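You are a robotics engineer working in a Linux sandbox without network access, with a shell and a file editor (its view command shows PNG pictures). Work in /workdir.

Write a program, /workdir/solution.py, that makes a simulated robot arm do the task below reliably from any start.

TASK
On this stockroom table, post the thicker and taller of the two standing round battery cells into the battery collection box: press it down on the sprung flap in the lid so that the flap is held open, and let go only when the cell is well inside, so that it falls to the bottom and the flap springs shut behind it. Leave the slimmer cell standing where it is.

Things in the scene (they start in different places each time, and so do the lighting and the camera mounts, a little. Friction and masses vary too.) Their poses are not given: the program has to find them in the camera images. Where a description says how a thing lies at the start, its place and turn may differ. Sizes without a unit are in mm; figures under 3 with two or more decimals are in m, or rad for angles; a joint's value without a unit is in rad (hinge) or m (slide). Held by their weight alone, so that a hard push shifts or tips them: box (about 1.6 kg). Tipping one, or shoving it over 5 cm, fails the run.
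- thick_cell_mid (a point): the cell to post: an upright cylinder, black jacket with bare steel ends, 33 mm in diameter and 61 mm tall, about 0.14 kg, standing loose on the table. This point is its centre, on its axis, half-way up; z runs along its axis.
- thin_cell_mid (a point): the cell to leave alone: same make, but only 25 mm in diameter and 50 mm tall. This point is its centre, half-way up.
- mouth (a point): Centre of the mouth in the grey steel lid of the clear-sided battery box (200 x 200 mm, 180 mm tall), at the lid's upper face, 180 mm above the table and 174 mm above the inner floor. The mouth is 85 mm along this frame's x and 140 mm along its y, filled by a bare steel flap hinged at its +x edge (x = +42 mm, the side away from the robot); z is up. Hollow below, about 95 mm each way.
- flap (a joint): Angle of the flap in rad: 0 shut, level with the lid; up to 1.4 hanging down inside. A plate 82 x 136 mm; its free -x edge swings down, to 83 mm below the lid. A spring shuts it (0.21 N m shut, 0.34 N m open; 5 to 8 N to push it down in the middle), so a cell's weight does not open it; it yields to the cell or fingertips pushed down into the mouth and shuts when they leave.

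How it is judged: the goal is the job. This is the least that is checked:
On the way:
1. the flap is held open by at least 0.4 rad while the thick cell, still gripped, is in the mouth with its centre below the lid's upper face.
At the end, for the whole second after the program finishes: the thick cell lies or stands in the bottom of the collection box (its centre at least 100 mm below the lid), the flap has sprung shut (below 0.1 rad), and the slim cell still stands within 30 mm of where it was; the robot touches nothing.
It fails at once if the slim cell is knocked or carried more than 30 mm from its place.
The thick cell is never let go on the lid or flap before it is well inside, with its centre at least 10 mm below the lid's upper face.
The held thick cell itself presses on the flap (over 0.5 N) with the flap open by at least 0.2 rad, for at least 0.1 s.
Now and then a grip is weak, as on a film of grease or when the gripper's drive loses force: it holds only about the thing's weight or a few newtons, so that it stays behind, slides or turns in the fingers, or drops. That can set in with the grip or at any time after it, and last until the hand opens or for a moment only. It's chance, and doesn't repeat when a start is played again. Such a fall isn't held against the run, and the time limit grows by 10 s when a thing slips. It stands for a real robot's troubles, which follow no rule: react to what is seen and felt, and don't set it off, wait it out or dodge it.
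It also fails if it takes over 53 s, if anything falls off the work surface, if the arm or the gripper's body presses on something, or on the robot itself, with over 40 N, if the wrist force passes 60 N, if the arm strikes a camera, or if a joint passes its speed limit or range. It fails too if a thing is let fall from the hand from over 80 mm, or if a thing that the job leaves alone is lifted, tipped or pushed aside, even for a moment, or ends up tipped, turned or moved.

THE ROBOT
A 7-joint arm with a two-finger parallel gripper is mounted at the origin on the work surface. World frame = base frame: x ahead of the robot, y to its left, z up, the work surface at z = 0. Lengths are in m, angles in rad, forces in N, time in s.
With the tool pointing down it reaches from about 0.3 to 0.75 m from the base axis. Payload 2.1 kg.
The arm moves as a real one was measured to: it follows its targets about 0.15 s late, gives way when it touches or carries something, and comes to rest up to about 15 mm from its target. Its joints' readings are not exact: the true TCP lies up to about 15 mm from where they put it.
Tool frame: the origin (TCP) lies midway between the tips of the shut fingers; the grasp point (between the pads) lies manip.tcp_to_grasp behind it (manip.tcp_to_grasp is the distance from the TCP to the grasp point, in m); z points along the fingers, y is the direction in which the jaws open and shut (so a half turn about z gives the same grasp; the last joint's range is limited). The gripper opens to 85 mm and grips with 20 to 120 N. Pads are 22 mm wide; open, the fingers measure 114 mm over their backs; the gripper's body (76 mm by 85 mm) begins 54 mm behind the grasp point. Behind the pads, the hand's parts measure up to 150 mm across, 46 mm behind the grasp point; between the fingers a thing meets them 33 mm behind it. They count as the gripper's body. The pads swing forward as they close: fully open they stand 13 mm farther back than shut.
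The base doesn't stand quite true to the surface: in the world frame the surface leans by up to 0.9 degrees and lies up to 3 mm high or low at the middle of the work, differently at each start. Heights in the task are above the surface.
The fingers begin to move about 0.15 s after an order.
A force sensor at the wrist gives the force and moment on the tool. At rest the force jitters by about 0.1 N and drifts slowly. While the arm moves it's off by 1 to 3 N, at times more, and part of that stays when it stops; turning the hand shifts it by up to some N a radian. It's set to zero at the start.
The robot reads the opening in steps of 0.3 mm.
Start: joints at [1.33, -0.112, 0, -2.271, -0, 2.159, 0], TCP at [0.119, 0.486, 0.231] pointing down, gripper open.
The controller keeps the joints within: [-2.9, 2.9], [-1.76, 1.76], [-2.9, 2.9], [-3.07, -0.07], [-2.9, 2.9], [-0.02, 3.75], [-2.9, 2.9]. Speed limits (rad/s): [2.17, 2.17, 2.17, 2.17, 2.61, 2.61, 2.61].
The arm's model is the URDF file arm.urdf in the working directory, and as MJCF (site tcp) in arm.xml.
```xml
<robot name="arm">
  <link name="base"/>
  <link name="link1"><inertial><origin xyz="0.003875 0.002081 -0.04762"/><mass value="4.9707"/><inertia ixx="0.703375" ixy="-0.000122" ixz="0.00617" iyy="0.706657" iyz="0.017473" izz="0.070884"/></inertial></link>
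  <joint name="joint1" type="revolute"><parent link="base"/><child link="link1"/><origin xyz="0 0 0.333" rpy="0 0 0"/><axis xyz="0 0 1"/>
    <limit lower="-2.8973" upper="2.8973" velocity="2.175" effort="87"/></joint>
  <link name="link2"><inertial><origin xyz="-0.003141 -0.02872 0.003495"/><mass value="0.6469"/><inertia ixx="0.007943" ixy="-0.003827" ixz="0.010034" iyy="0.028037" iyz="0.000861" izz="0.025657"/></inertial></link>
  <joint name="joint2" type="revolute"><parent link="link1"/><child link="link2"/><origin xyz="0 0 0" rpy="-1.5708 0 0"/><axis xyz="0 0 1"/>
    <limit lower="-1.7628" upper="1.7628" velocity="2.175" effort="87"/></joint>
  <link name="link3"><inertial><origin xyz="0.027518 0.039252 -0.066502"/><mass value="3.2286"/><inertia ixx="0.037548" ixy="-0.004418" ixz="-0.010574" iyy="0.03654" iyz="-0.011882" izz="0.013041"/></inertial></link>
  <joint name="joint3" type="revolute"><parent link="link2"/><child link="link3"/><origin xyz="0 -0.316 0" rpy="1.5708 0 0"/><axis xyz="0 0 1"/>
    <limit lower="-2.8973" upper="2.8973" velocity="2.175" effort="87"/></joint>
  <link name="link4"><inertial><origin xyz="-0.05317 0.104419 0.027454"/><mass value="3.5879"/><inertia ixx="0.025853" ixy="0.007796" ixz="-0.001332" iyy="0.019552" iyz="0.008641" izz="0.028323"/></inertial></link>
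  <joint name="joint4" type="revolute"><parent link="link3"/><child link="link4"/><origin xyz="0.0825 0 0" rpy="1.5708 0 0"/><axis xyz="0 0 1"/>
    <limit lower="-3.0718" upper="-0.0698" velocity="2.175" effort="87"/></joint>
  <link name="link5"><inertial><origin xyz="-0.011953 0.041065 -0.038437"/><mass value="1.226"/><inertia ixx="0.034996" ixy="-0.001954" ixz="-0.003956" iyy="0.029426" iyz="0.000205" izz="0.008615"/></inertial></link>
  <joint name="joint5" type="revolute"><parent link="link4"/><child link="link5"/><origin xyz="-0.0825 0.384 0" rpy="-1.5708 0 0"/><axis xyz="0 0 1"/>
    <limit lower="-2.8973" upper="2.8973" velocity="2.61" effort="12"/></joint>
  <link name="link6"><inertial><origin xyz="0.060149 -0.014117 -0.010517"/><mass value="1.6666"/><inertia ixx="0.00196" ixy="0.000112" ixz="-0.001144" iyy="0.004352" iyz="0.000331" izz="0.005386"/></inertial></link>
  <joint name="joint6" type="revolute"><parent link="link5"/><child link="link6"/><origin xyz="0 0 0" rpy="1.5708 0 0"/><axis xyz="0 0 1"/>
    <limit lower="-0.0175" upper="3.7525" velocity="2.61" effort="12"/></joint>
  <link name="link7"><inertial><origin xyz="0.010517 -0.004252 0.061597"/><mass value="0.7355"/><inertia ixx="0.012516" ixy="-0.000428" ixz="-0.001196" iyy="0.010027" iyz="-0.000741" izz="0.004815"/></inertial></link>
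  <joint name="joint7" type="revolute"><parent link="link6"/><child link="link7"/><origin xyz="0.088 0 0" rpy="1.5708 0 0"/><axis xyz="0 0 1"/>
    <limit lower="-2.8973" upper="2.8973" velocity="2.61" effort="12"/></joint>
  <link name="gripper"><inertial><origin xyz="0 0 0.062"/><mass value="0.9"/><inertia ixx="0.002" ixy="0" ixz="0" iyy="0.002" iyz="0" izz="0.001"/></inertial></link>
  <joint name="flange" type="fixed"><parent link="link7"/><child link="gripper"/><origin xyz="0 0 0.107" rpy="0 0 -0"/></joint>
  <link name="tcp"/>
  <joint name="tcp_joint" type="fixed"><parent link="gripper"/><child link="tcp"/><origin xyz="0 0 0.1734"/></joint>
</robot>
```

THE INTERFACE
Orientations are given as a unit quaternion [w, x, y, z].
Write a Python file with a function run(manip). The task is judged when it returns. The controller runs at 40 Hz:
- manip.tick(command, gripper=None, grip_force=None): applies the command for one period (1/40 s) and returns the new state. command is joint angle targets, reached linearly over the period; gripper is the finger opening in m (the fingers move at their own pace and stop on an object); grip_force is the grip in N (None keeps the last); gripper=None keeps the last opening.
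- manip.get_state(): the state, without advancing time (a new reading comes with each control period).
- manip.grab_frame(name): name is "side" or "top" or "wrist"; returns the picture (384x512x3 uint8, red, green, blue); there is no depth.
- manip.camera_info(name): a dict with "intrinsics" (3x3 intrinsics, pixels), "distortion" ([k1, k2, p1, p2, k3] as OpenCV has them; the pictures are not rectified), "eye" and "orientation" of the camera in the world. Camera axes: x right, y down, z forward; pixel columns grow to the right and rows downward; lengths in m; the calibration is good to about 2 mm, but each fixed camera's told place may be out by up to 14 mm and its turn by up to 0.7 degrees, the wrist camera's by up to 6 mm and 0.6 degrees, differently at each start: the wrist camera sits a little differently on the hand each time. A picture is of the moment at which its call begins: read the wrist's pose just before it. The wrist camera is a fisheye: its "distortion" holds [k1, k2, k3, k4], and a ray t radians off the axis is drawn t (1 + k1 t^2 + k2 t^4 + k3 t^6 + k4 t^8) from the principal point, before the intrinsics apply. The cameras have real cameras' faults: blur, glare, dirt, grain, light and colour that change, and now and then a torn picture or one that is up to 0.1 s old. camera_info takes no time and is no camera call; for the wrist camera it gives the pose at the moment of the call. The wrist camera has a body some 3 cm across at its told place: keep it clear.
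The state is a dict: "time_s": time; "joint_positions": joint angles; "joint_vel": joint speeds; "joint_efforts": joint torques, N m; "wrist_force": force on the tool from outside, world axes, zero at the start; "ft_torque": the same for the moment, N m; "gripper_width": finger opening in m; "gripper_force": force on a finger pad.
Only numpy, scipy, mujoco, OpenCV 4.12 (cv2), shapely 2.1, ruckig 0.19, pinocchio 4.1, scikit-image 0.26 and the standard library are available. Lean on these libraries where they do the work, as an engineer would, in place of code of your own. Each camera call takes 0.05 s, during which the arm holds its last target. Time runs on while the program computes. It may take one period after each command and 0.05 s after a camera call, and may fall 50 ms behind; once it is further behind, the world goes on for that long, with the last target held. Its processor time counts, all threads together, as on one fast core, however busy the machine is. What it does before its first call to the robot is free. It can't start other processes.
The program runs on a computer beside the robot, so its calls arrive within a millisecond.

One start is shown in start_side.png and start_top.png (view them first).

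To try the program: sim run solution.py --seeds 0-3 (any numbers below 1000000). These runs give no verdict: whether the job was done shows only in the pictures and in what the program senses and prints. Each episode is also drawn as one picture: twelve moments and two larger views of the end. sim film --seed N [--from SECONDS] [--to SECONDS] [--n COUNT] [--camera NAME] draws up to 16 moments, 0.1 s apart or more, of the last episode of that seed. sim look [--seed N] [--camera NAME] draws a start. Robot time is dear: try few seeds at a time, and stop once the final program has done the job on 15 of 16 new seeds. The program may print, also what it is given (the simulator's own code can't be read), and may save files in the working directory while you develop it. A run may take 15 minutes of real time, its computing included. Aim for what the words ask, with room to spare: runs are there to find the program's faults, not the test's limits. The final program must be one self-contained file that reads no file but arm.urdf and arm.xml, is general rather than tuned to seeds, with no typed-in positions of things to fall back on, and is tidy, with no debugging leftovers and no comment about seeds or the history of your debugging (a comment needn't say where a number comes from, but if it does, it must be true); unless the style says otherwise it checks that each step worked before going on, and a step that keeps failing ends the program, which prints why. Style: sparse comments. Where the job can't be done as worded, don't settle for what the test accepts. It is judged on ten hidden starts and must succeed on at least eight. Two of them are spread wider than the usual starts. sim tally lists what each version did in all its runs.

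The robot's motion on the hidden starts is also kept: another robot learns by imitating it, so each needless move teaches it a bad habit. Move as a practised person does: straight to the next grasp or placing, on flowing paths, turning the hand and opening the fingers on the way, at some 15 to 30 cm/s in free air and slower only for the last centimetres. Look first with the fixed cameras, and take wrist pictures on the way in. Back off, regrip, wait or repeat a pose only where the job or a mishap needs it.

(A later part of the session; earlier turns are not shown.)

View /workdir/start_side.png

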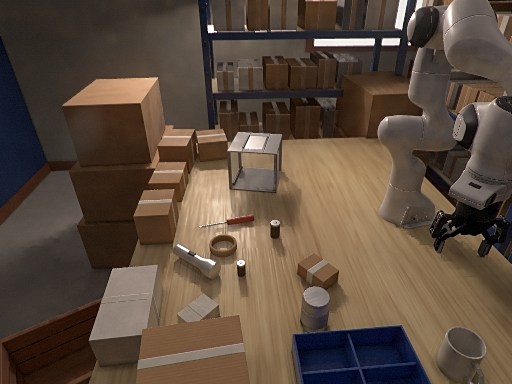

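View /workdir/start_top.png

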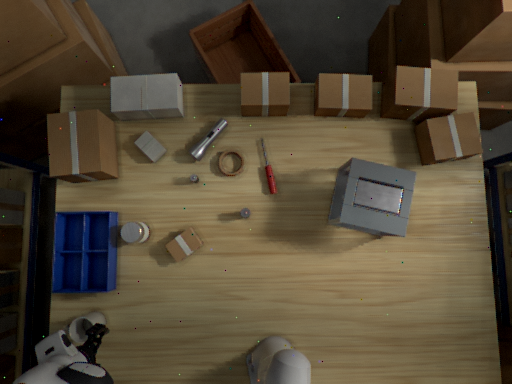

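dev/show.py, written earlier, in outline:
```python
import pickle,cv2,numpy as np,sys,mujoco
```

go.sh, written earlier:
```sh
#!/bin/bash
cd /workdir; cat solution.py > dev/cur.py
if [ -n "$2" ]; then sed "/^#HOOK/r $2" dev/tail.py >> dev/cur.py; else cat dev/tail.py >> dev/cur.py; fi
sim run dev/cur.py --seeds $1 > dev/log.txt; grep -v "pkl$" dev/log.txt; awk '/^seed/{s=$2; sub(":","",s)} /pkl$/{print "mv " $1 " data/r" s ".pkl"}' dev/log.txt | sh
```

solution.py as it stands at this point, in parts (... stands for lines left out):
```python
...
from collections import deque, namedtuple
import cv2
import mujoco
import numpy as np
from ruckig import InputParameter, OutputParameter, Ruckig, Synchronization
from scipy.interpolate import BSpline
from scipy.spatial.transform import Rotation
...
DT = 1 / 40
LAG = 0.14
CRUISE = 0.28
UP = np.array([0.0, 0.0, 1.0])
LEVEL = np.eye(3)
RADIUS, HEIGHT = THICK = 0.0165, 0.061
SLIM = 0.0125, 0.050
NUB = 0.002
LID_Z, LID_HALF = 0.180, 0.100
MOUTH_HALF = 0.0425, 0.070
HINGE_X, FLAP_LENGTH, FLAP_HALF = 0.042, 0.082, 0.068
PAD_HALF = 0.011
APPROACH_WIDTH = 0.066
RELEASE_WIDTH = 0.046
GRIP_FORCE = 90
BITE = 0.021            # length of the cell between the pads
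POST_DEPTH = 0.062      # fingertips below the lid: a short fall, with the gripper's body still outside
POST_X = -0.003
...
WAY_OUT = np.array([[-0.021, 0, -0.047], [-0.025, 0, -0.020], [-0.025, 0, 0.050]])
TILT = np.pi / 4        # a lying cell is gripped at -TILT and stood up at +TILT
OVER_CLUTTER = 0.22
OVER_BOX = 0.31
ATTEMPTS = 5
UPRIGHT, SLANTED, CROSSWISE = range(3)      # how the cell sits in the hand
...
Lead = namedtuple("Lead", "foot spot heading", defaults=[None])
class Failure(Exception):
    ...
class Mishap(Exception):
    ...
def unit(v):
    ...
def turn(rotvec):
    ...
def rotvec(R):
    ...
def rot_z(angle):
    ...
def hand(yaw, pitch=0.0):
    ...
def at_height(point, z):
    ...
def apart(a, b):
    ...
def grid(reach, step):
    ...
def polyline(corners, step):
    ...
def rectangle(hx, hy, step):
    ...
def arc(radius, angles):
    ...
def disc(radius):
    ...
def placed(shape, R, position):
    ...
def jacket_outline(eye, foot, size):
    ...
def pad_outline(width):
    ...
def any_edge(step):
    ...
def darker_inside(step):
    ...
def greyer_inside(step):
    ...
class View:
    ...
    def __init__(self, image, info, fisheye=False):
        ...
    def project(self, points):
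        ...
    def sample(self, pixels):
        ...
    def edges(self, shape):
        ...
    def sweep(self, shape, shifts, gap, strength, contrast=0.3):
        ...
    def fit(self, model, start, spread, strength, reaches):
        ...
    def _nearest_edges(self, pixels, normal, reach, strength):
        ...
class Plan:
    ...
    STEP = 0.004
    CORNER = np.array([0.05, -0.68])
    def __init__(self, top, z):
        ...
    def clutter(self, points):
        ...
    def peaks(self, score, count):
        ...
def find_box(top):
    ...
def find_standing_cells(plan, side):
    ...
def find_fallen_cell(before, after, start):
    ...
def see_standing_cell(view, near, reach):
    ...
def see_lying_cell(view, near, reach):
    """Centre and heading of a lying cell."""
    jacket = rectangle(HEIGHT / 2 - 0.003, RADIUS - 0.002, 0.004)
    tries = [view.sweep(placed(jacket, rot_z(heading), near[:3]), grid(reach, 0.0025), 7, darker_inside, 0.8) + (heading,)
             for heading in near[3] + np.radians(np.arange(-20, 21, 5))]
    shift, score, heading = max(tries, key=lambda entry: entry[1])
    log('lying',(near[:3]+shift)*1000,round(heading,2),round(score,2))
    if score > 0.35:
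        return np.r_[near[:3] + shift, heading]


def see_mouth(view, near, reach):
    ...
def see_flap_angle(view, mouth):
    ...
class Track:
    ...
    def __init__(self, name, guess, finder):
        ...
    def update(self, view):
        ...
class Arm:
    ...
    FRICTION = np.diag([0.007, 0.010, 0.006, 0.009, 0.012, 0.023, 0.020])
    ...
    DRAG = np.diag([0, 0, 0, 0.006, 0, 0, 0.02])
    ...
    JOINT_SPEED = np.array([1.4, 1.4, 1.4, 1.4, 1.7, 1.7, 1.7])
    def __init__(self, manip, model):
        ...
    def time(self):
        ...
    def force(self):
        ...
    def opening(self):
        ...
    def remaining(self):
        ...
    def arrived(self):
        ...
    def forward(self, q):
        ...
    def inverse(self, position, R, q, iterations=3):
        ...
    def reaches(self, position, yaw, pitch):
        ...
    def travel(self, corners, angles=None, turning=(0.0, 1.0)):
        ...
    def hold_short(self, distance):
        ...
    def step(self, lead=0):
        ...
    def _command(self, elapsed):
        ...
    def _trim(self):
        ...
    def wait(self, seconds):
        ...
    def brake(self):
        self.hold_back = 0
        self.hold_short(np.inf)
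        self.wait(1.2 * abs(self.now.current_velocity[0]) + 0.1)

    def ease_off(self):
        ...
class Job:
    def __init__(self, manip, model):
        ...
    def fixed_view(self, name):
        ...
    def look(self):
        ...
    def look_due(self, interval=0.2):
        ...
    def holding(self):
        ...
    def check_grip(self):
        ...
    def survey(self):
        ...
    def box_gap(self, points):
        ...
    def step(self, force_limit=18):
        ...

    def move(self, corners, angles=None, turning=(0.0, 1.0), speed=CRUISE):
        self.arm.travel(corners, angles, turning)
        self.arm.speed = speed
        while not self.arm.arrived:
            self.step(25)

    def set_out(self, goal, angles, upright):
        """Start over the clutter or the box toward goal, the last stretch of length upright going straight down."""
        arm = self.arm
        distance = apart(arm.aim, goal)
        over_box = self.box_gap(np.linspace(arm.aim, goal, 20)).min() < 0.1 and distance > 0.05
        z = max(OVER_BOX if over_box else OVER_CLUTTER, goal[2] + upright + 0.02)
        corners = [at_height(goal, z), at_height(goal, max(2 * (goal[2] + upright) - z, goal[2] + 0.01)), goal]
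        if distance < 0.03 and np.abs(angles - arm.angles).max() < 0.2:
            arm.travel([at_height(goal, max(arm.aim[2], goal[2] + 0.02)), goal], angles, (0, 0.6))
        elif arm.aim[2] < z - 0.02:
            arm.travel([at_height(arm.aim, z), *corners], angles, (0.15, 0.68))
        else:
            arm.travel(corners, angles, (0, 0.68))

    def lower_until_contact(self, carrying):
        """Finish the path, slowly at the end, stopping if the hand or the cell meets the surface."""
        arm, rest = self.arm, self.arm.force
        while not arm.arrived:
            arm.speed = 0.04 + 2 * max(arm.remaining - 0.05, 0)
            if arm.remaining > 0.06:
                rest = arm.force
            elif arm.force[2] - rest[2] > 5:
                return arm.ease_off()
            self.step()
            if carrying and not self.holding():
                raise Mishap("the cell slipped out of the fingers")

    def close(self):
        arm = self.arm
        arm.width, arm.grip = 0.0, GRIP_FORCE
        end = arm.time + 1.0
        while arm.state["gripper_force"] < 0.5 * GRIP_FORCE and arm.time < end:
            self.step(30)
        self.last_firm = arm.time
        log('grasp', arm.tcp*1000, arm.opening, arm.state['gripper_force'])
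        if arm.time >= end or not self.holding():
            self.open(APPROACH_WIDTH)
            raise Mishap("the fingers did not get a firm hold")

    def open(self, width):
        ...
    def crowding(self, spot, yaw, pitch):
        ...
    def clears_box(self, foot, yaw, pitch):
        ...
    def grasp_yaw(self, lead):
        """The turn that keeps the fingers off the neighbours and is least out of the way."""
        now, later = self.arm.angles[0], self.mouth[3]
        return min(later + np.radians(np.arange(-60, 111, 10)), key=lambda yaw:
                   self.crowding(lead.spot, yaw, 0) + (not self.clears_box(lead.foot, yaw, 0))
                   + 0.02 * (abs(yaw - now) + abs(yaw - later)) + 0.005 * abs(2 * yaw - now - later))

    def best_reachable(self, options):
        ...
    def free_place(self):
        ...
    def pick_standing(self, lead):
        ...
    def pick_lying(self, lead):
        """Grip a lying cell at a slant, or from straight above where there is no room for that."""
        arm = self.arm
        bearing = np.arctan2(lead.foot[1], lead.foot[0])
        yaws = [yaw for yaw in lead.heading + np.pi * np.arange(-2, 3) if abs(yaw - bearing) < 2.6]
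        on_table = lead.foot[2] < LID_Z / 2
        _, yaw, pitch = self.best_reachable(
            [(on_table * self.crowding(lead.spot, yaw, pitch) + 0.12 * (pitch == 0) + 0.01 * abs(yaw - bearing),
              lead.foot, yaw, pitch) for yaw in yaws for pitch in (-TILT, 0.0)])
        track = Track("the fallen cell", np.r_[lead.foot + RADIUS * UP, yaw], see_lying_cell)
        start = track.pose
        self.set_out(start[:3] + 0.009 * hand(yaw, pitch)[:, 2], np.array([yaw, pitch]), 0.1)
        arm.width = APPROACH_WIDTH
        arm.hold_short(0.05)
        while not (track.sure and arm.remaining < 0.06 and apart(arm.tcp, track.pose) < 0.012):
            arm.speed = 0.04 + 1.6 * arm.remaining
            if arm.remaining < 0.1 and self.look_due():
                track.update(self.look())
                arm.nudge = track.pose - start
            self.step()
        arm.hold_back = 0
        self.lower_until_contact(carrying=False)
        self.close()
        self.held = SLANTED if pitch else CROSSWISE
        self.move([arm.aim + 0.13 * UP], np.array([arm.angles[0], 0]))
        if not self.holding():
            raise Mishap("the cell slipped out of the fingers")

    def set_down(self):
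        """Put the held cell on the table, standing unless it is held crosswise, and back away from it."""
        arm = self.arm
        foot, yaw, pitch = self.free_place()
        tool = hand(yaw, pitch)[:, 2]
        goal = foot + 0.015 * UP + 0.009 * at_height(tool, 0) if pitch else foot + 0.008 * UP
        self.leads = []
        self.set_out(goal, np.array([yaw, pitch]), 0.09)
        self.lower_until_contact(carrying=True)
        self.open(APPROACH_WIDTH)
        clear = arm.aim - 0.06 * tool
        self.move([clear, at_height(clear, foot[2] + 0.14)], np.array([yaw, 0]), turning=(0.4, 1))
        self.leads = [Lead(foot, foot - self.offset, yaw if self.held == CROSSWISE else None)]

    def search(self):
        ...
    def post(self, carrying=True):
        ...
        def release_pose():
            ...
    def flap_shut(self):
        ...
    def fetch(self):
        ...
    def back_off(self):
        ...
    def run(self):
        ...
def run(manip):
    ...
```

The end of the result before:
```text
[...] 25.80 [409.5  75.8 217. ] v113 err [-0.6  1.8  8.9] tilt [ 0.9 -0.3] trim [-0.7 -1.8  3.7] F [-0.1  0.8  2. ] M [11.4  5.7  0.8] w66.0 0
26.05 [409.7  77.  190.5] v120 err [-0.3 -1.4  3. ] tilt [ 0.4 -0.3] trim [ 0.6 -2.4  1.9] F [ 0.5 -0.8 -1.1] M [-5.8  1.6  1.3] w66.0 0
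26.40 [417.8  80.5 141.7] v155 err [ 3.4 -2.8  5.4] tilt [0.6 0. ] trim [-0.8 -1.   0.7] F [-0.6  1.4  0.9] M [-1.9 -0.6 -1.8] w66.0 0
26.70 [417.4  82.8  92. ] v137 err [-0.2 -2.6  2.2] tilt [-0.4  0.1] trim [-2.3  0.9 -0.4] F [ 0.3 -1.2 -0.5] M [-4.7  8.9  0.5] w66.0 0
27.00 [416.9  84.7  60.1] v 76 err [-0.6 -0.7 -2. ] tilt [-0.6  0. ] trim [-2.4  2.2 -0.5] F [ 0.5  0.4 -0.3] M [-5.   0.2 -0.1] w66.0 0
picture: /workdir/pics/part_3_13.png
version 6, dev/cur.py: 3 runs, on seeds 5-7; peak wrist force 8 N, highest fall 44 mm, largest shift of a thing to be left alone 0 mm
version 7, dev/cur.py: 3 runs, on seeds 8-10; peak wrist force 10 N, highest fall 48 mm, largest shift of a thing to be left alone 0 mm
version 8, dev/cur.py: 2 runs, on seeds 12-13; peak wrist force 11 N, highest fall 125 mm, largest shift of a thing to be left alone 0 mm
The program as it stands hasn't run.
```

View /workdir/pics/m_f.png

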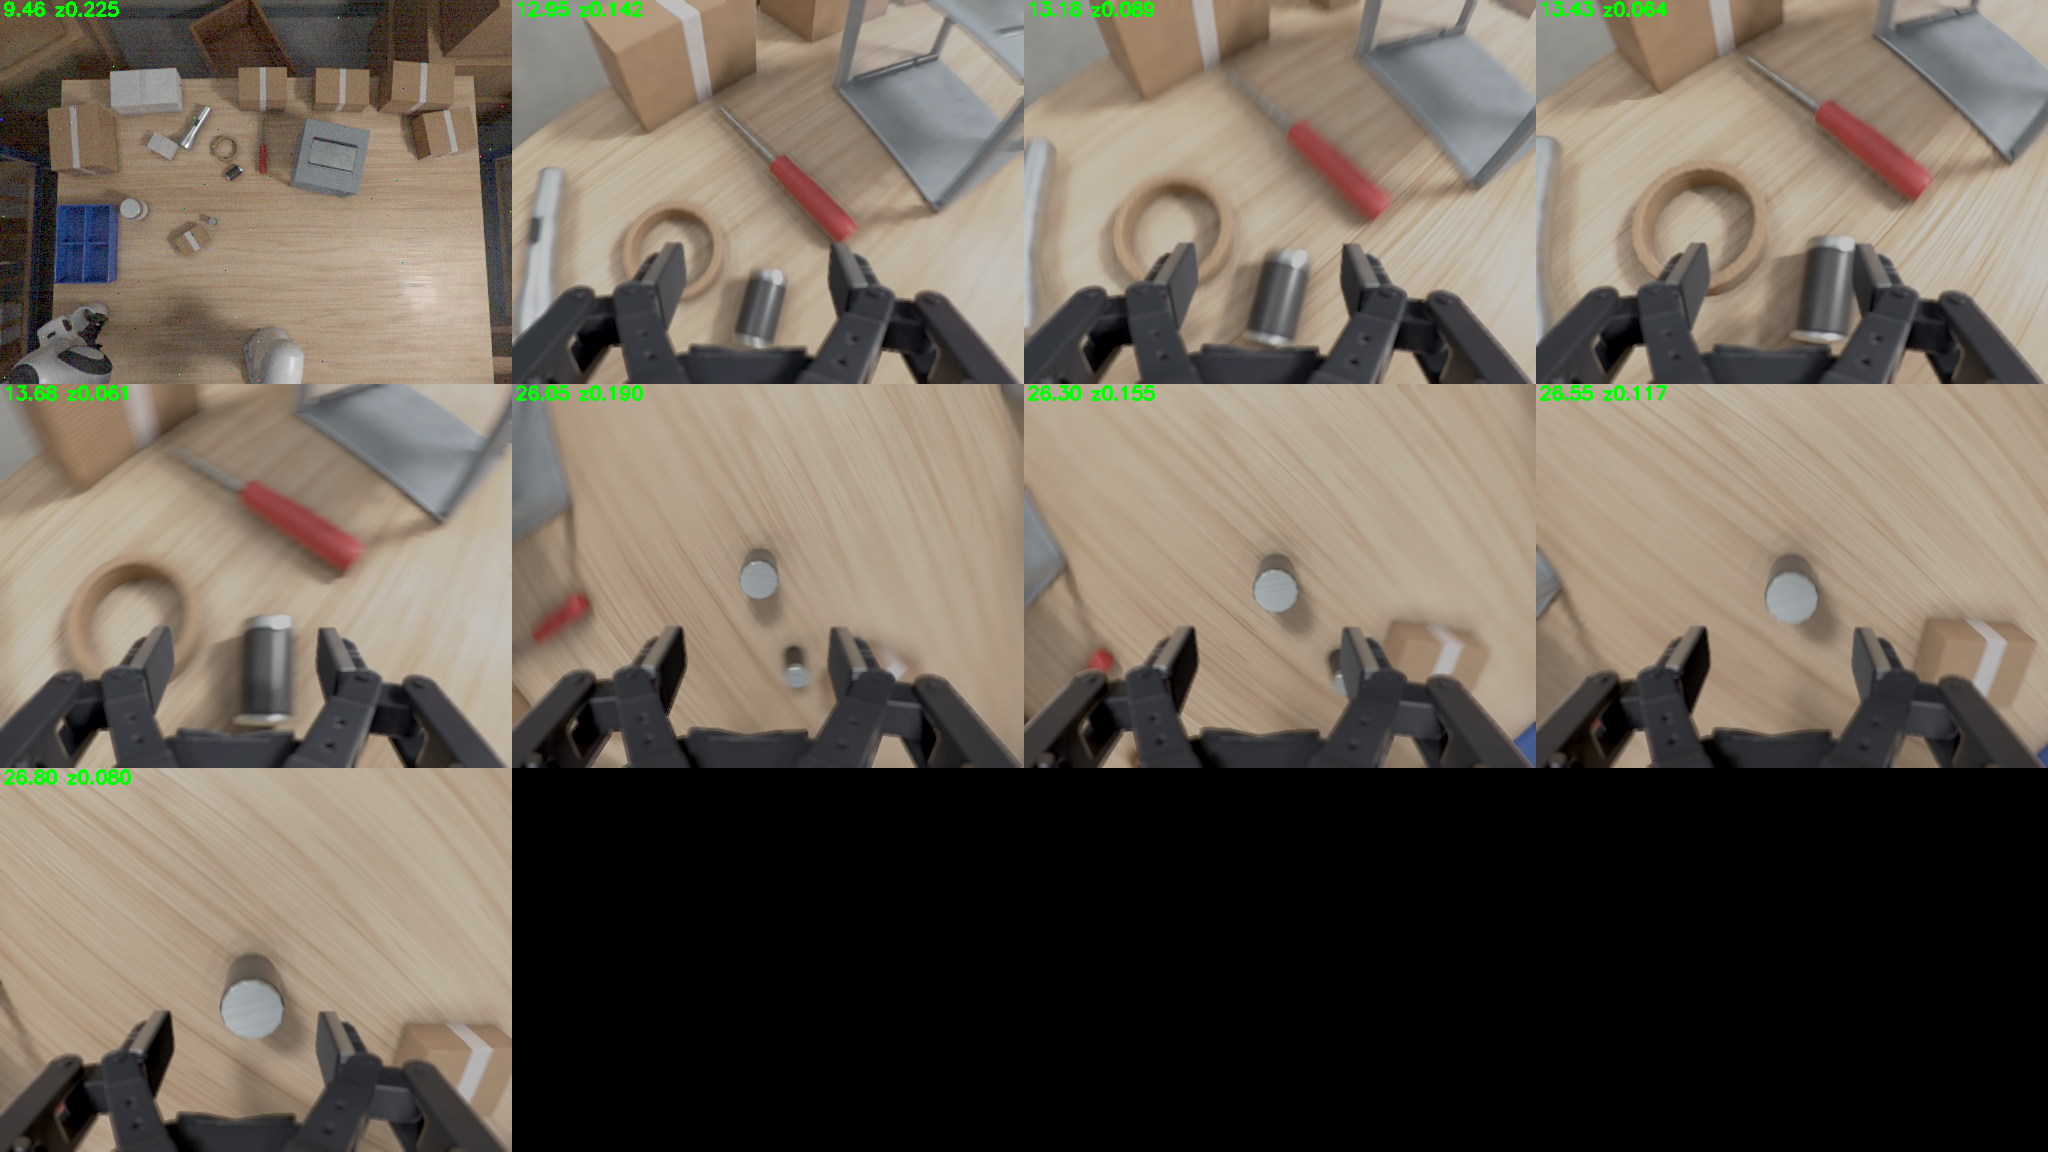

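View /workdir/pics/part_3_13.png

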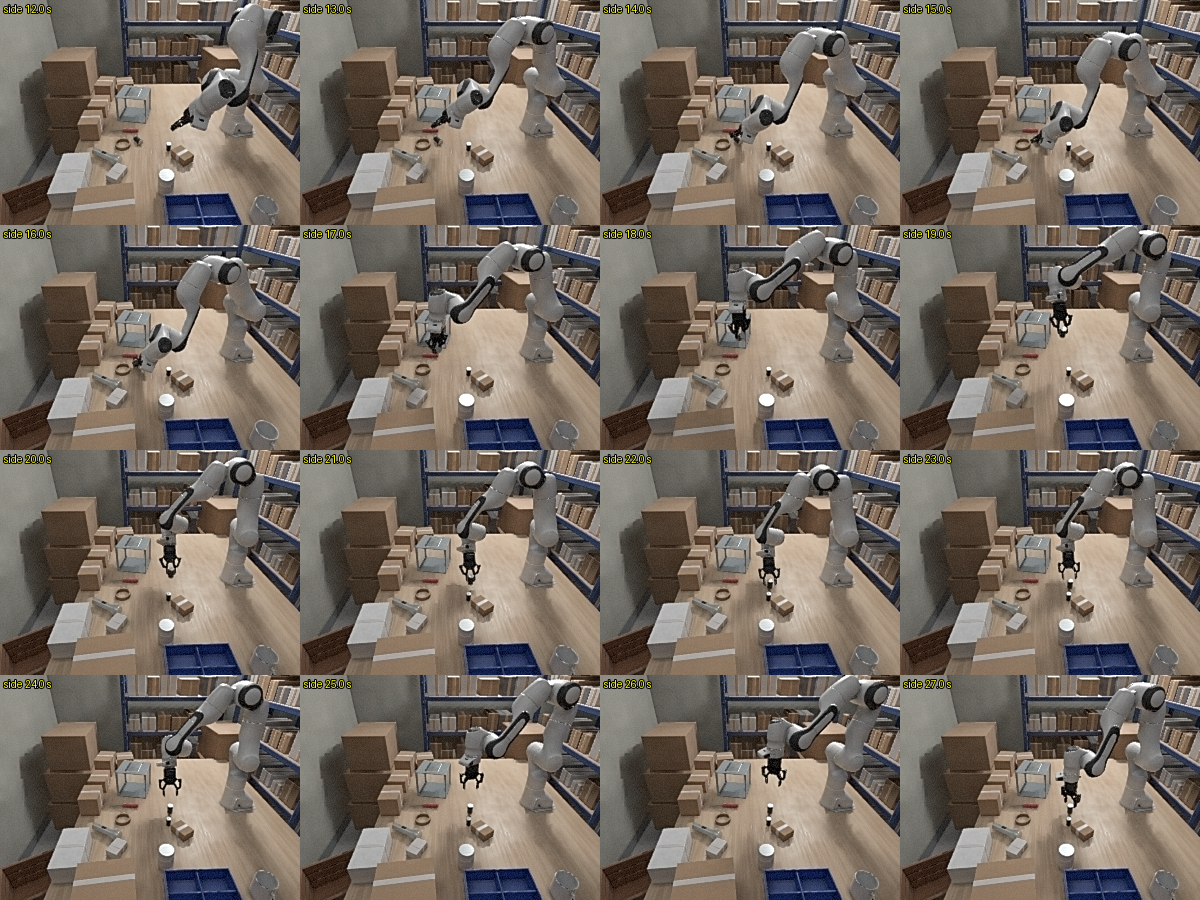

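```bash
cd /workdir; cat > dev/t7.py <<'E'
import sys,pickle,time; sys.path.insert(0,'.'); sys.path.insert(0,'dev')
from solution import *
from show import fk
np.set_printoptions(precision=1,suppress=True,linewidth=170)
for s,near,t0,t1 in ((12,[.447,.31,.0188,0],11,13),(13,[.615,.13,.021,2.44],12,15)):
    near=np.array(near)
    d=pickle.load(open(f'data/r{s}.pkl','rb')); cal=np.median(d['mount'],0)
    for p in d['pics']:
        if p['name']!='wrist' or not t0<p['state']['time_s']<t1: continue
        v=View(p['img'],p['info'],True);P,R=fk(p['state']['joint_positions']);v.eye-=R@cal; out=[]
        for hx,hy,gap,c,f in ((.0275,.0145,7,.8,darker_inside),(.026,.0155,5,.4,darker_inside),(.026,.016,4,.3,darker_inside),(.025,.016,5,.5,lambda s:s[...,0]-.5*s[...,1])):
            J=rectangle(hx,hy,.004)
            sh,sc,h=max([v.sweep(placed(J,rot_z(h),near[:3]),grid(.045,.0025),gap,f,c)+(h,) for h in near[3]+np.radians(np.arange(-25,26,5))],key=lambda e:e[1])
            out.append('%s %.2f %.2f'%((near[:3]+sh)[:2]*1000,h,sc))
        print(s,*out,sep=' | ')
E
python3 dev/t7.py
```

```text
12 | [449.5 307.5] -0.17 0.42 | [447.  307.5] -0.17 0.74 | [449.5 310. ] -0.17 0.79 | [449.5 310. ] -0.17 0.84
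12 | [447.  307.5] -0.17 0.51 | [447. 310.] -0.17 0.85 | [447. 310.] -0.17 0.86 | [447. 310.] -0.17 0.88
13 | [607.5 125. ] 2.18 0.48 | [607.5 125. ] 2.18 0.88 | [607.5 125. ] 2.18 0.92 | [607.5 125. ] 2.18 0.90
13 | [607.5 122.5] 2.18 0.54 | [607.5 125. ] 2.18 0.88 | [607.5 125. ] 2.18 0.93 | [607.5 125. ] 2.18 0.88
13 | [575.  107.5] 2.70 0.47 | [607.5 122.5] 2.18 0.62 | [607.5 122.5] 2.18 0.68 | [605.  122.5] 2.09 0.61
13 | [607.5 122.5] 2.18 0.58 | [607.5 125. ] 2.18 0.87 | [607.5 125. ] 2.18 0.89 | [607.5 125. ] 2.18 0.84
```

```bash
cd /workdir; python3 - <<'E'
s=open('solution.py').read()
def rep(a,b):
    global s
    assert s.count(a)==1,a
    s=s.replace(a,b)
rep("rectangle(HEIGHT / 2 - 0.003, RADIUS - 0.002, 0.004)","rectangle(HEIGHT / 2 - 0.0045, RADIUS - 0.0005, 0.004)")
rep("""grid(reach, 0.0025), 7, darker_inside, 0.8) + (heading,)
             for heading in near[3] + np.radians(np.arange(-20, 21, 5))]""","""grid(min(reach, 0.03), 0.0025), 4, darker_inside)
             + (heading,) for heading in near[3] + np.radians(np.arange(-30, 31, 5))]""")
rep("""    if score > 0.35:
        return np.r_[near""","""    if score > 0.55:
        return np.r_[near""")
a=s.index("    def set_out("); b=s.index("    def close(")
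s=s[:a]+'''    def set_out(self, goal, angles, upright):
        """Start over the clutter or the box toward goal, the last stretch of length upright going straight down."""
        arm = self.arm
        by_box = self.box_gap(np.linspace(arm.aim, goal, 20)).min() < 0.1
        if apart(arm.aim, goal) < 0.07 and abs(angles[0] - arm.angles[0]) < 0.6 and angles[1] == 0:
            z = max(arm.aim[2], goal[2] + 0.05, OVER_BOX - 0.04 if self.box_gap(goal) < 0 else 0)
            upright = z - goal[2] - 0.015
        else:
            z = max(OVER_BOX if by_box else OVER_CLUTTER, goal[2] + upright + 0.02)
        corners = [at_height(goal, z), at_height(goal, max(2 * (goal[2] + upright) - z, goal[2] + 0.01)), goal]
        if arm.aim[2] < z - 0.02:
            arm.travel([at_height(arm.aim, z), *corners], angles, (0.15, 0.68))
        else:
            arm.travel(corners, angles, (0, 0.68))

    def lower(self, slowly):
        """Finish the path, its last stretch slowly, stopping if the hand or the cell meets the surface."""
        arm, rest = self.arm, self.arm.force
        while not arm.arrived:
            arm.speed = 0.04 + 2 * max(arm.remaining - slowly, 0)
            if arm.remaining > slowly + 0.01:
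                rest = arm.force
            elif arm.force[2] - rest[2] > 5:
                return arm.ease_off()
            self.step()
            if arm.width == 0 and not self.holding():
                raise Mishap("the cell slipped out of the fingers")

'''+s[b:]
rep("self.lower_until_contact(carrying=False)","self.lower(slowly=0.02)")
rep("self.lower_until_contact(carrying=True)","self.lower(slowly=0.05 if self.held == UPRIGHT else 0.02)")
rep("self.wait(1.2 * abs(self.now.current_velocity[0]) + 0.1)","self.wait(max(1.2 * self.now.current_velocity[0] + 0.1, 0.3))")
rep("""        self.move([clear, at_height(clear, foot[2] + 0.14)], np.array([yaw, 0]), turning=(0.4, 1))
""","""        self.move([clear, at_height(clear, foot[2] + (0.14 if pitch else 0.1))], np.array([yaw, 0]), turning=(0.4, 1))
""")
rep("+ 0.02 * (abs(yaw - now) + abs(yaw - later)) + 0.005 * abs(2 * yaw - now - later))",
    "+ 0.02 * (abs(yaw - now) + abs(yaw - later)) + 0.01 * abs(yaw - preferred))")
rep("""        now, later = self.arm.angles[0], self.mouth[3]
""","""        now, later = self.arm.angles[0], self.mouth[3]
        preferred = now if apart(self.arm.aim, lead.foot) < 0.1 else (now + later) / 2
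""")
open('solution.py','w').write(s)
E
python3 dev/mock.py 0 6 | cut -c1-36 | paste - - - - - ; dev/go.sh 14-15 dev/h_slide.py | cut -c1-200 | grep -v -E "Lead|lid \[|cell \[";  dev/go.sh 16 dev/h_stay.py | cut -c1-200 | grep -v -E "Lead|lid \["
```

```text
0 None t=10.3 v=0.37 zmin=0.042 ['Th	0 stay t=12.9 v=0.37 zmin=0.040 ['Mi	0 drop t=30.5 v=0.59 zmin=0.011 ['Mi	0 slide t=20.8 v=0.46 zmin=0.014 ['M	0 lid t=29.6 v=0.55 zmin=0.018 ['Mis
1 None t=9.5 v=0.33 zmin=0.041 ['The	1 stay t=12.0 v=0.33 zmin=0.040 ['Mi	1 drop t=9.0 v=0.29 zmin=0.041 ['Mis	1 slide t=20.0 v=0.40 zmin=0.014 ['M	1 lid t=32.8 v=0.55 zmin=0.017 ['Mis
2 None t=10.3 v=0.32 zmin=0.041 ['Th	2 stay t=12.8 v=0.32 zmin=0.040 ['Mi	2 drop t=28.8 v=0.58 zmin=0.013 ['Mi	2 slide t=20.9 v=0.46 zmin=0.014 ['M	2 lid t=32.7 v=0.58 zmin=0.018 ['Mis
3 None t=10.1 v=0.28 zmin=0.040 ['Th	3 stay t=12.6 v=0.28 zmin=0.040 ['Mi	3 drop t=29.9 v=0.65 zmin=0.013 ['Mi	3 slide t=20.5 v=0.28 zmin=0.015 ['M	3 lid t=33.4 v=0.58 zmin=0.015 ['Mis
4 None t=9.5 v=0.38 zmin=0.040 ['The	4 stay t=12.1 v=0.38 zmin=0.040 ['Mi	4 drop t=31.1 v=0.53 zmin=0.013 ['Mi	4 slide t=20.0 v=0.38 zmin=0.014 ['M	4 lid t=29.7 v=0.59 zmin=0.016 ['Mis
5 None t=9.2 v=0.33 zmin=0.040 ['The	5 stay t=11.7 v=0.33 zmin=0.040 ['Mi	5 drop t=30.4 v=0.59 zmin=0.011 ['Mi	5 slide t=19.9 v=0.33 zmin=0.014 ['M	5 lid t=30.7 v=0.64 zmin=0.016 ['Mis
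seed 14: ran (22.75 s, 0.3 s of it while the program computed)
  peaks (forces smoothed over 0.04 s; joint_speed as a share of its limit): {'wrist_N': 8.82, 'joint_speed': 0.54}
  printed:
    3.70 top [429.42 117.05  63.13]
    4.10 grasp [427.48 115.55  39.13] 0.030987999999999998 68.99973034858704
    7.22 EMULATED WEAK GRIP
    8.03 flap 0.25 0.73
    8.03 pressed 7 16
    8.20 flap 0.47 0.73
    8.20 pressed 15 29
    8.30 flap 0.62 0.7
    8.30 pressed 21 37
    Mishap: the cell slid in the fingers instead of opening the flap
    15.50 top [ 324.57 -277.54   60.81]
    15.90 grasp [ 324.06 -277.95   36.87] 0.030987999999999998 75.16655087471008
    19.23 flap 0.3 0.75
    19.23 pressed 9 16
    19.43 flap 0.67 0.67
    19.43 pressed 23 32
    20.00 release [ -4.33  -0.04 -63.93] [-3.39  1.55 -0.63]
    21.40 BOX MOVED [ 6.69 -0.36  0.46]
    21.40 flap 0.2 0.07
    The thick cell is in the box and the flap has shut.
    mount [ 3.73 -3.73 -1.44  4.57 -3.79 -1.58  4.14 -3.64 -2.23]
seed 15: ran (22.26 s, 0.28 s of it while the program computed)
  peaks (forces smoothed over 0.04 s; joint_speed as a share of its limit): {'wrist_N': 8.81, 'joint_speed': 0.5}
  printed:
    3.98 top [447.76 108.65  62.22]
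    4.38 grasp [446.13 107.5   38.23] 0.030987999999999998 68.53724598884583
    7.33 EMULATED WEAK GRIP
    8.03 flap 0.2 0.04
    8.03 pressed 0 17
    8.13 flap 0.2 0.43
    8.13 pressed 6 24
    Mishap: the cell slid in the fingers instead of opening the flap
    15.23 top [ 340.85 -207.85   56.12]
    15.63 grasp [ 340.62 -207.69   31.62] 0.030987999999999998 72.34798192977905
    18.73 flap 0.4 0.69
    18.73 pressed 12 17
    18.91 flap 0.65 0.7
    18.91 pressed 22 33
    19.51 release [ -4.6    0.2  -64.34] [-3.04  1.11 -1.67]
    20.91 BOX MOVED [10.63  1.99  0.93]
    20.91 flap 1.17 0.21
    The thick cell is in the box and the flap has shut.
    mount [ 0.06  3.12 -4.62  1.08  3.12 -4.34  0.63  3.19 -4.98]
seed 14 drawn, picture: /workdir/pics/film_39_14.png
seed 15 drawn, picture: /workdir/pics/film_39_15.png
2 run
seed 16: ran (32.82 s, 3.5 s of it while the program computed)
  peaks (forces smoothed over 0.04 s; joint_speed as a share of its limit): {'wrist_N': 21.6, 'joint_speed': 0.53}
  printed:
    2.52 cell [561.56 299.98  63.89] 0.82 0.93
    2.77 cell [562.55 297.32  67.43] 0.92 1.0
    3.02 cell [562.   297.24  67.27] 0.9 1.0
    3.27 cell [561.99 298.43  65.79] 0.88 0.93
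    3.52 cell [562.71 298.09  63.95] 0.87 1.0
    3.77 top [562.   298.09  67.79]
    4.17 grasp [560.95 298.01  45.98] 0.030987999999999998 63.543702363967896
    4.17 EMULATED WEAK GRIP
    Mishap: the grip went slack
    8.58 fallen (np.float32(0.22471432), array([0.09, 0.56, 0.06]), np.float64(2.2689280275926285)) [0.12 0.56 0.06] 0.46876493
    9.03 fallen (np.float32(0.2486844), array([0.08, 0.59, 0.06]), np.float64(1.3962634015954636)) [0.12 0.56 0.06] 0.5220213
    10.28 cell [153.09 609.78  94.82] 0.37 0.3
    10.50 cell [157.57 595.3   74.45] 0.39 0.38
    10.72 cell [156.86 582.14  51.37] 0.34 0.29
    10.97 cell [178.48 618.87  66.33] 0.35 0.53
    11.22 cell [143.39 578.46  60.8 ] 0.34 0.3
    11.47 cell [146.7  581.63  69.35] 0.35 0.35
    11.72 cell [147.48 581.46  67.57] 0.35 0.34
    Mishap: the thick cell is not where it was expected
    14.46 fallen (np.float32(0.46022916), array([0.05, 0.56, 0.06]), np.float64(0.0)) [0.1  0.57 0.06] 0.5849205
    14.88 fallen (np.float32(0.35580966), array([0.05, 0.56, 0.06]), np.float64(0.0)) [0.09 0.56 0.06] 0.6320091
    15.29 fallen (np.float32(0.35087723), array([0.08, 0.54, 0.06]), np.float64(2.2689280275926285)) [0.12 0.56 0.06] 0.5778782
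    15.71 fallen (np.float32(0.44404137), array([0.05, 0.56, 0.06]), np.float64(0.0)) [0.12 0.56 0.06] 0.59650284
    16.96 cell [166.19 601.55  55.56] 0.37 0.28
    17.21 cell [158.35 596.97  74.32] 0.37 0.31
    17.46 cell [155.17 581.86  54.94] 0.33 0.29
    17.71 cell [166.91 613.21  78.57] 0.34 0.39
    17.96 cell [157.67 603.65  85.37] 0.35 0.4
    18.21 cell [146.67 581.72  69.38] 0.33 0.34
    18.46 cell [156.98 609.92  87.56] 0.34 0.33
    Mishap: the thick cell is not where it was expected
    21.20 fallen (np.float32(0.5294886), array([0.05, 0.56, 0.06]), np.float64(0.0)) [0.08 0.57 0.06] 0.6294539
    21.62 fallen (np.float32(0.39521798), array([0.05, 0.56, 0.06]), np.float64(0.0)) [0.1  0.58 0.06] 0.63810885
    22.02 fallen (np.float32(0.39208063), array([0.05, 0.56, 0.06]), np.float64(0.0)) [0.09 0.56 0.06] 0.58816254
    22.46 fallen (np.float32(0.3994061), array([0.05, 0.56, 0.06]), np.float64(0.0)) [0.12 0.56 0.06] 0.5849359
    22.89 fallen (np.float32(0.4401377), array([0.05, 0.56, 0.06]), np.float64(0.0)) [0.12 0.56 0.06] 0.5962334
    24.14 cell [167.63 601.95  51.08] 0.38 0.3
    24.39 cell [157.83 595.36  73.88] 0.37 0.35
    24.64 cell [155.56 581.76  54.34] 0.34 0.3
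    24.89 cell [147.81 581.91  68.67] 0.35 0.36
    25.14 cell [158.77 603.8   83.83] 0.35 0.44
    25.39 cell [145.67 582.1   72.22] 0.35 0.34
    25.64 cell [146.91 581.62  69.23] 0.35 0.34
    Mishap: the thick cell is not where it was expected
    28.37 fallen (np.float32(0.43728843), array([0.05, 0.56, 0.06]), np.float64(0.0)) [0.09 0.56 0.06] 0.5824308
    28.80 fallen (np.float32(0.41659737), array([0.05, 0.56, 0.06]), np.float64(0.0)) [0.09 0.56 0.06] 0.6577984
    29.73 cell [119.68 583.01  30.62] 0.34 0.4
    29.98 cell [158.6  593.23  58.52] 0.33 0.35
    30.23 cell [100.98 579.53  70.37] 0.35 0.4
    30.48 cell [104.07 579.53  66.28] 0.36 0.3
    30.73 cell [ 94.87 578.22  79.17] 0.34 0.43
    30.98 cell [ 98.73 578.51  74.86] 0.36 0.38
    31.23 cell [ 96.65 578.42  76.32] 0.32 0.39
    Mishap: the thick cell is not where it was expected
    Stopped: 5 attempts failed
    mount [ 4.13 -1.38 -3.77  5.05 -1.38 -3.57  4.78 -1.24 -4.21]
seed 16 drawn, picture: /workdir/pics/film_40_16.png
1 run
```

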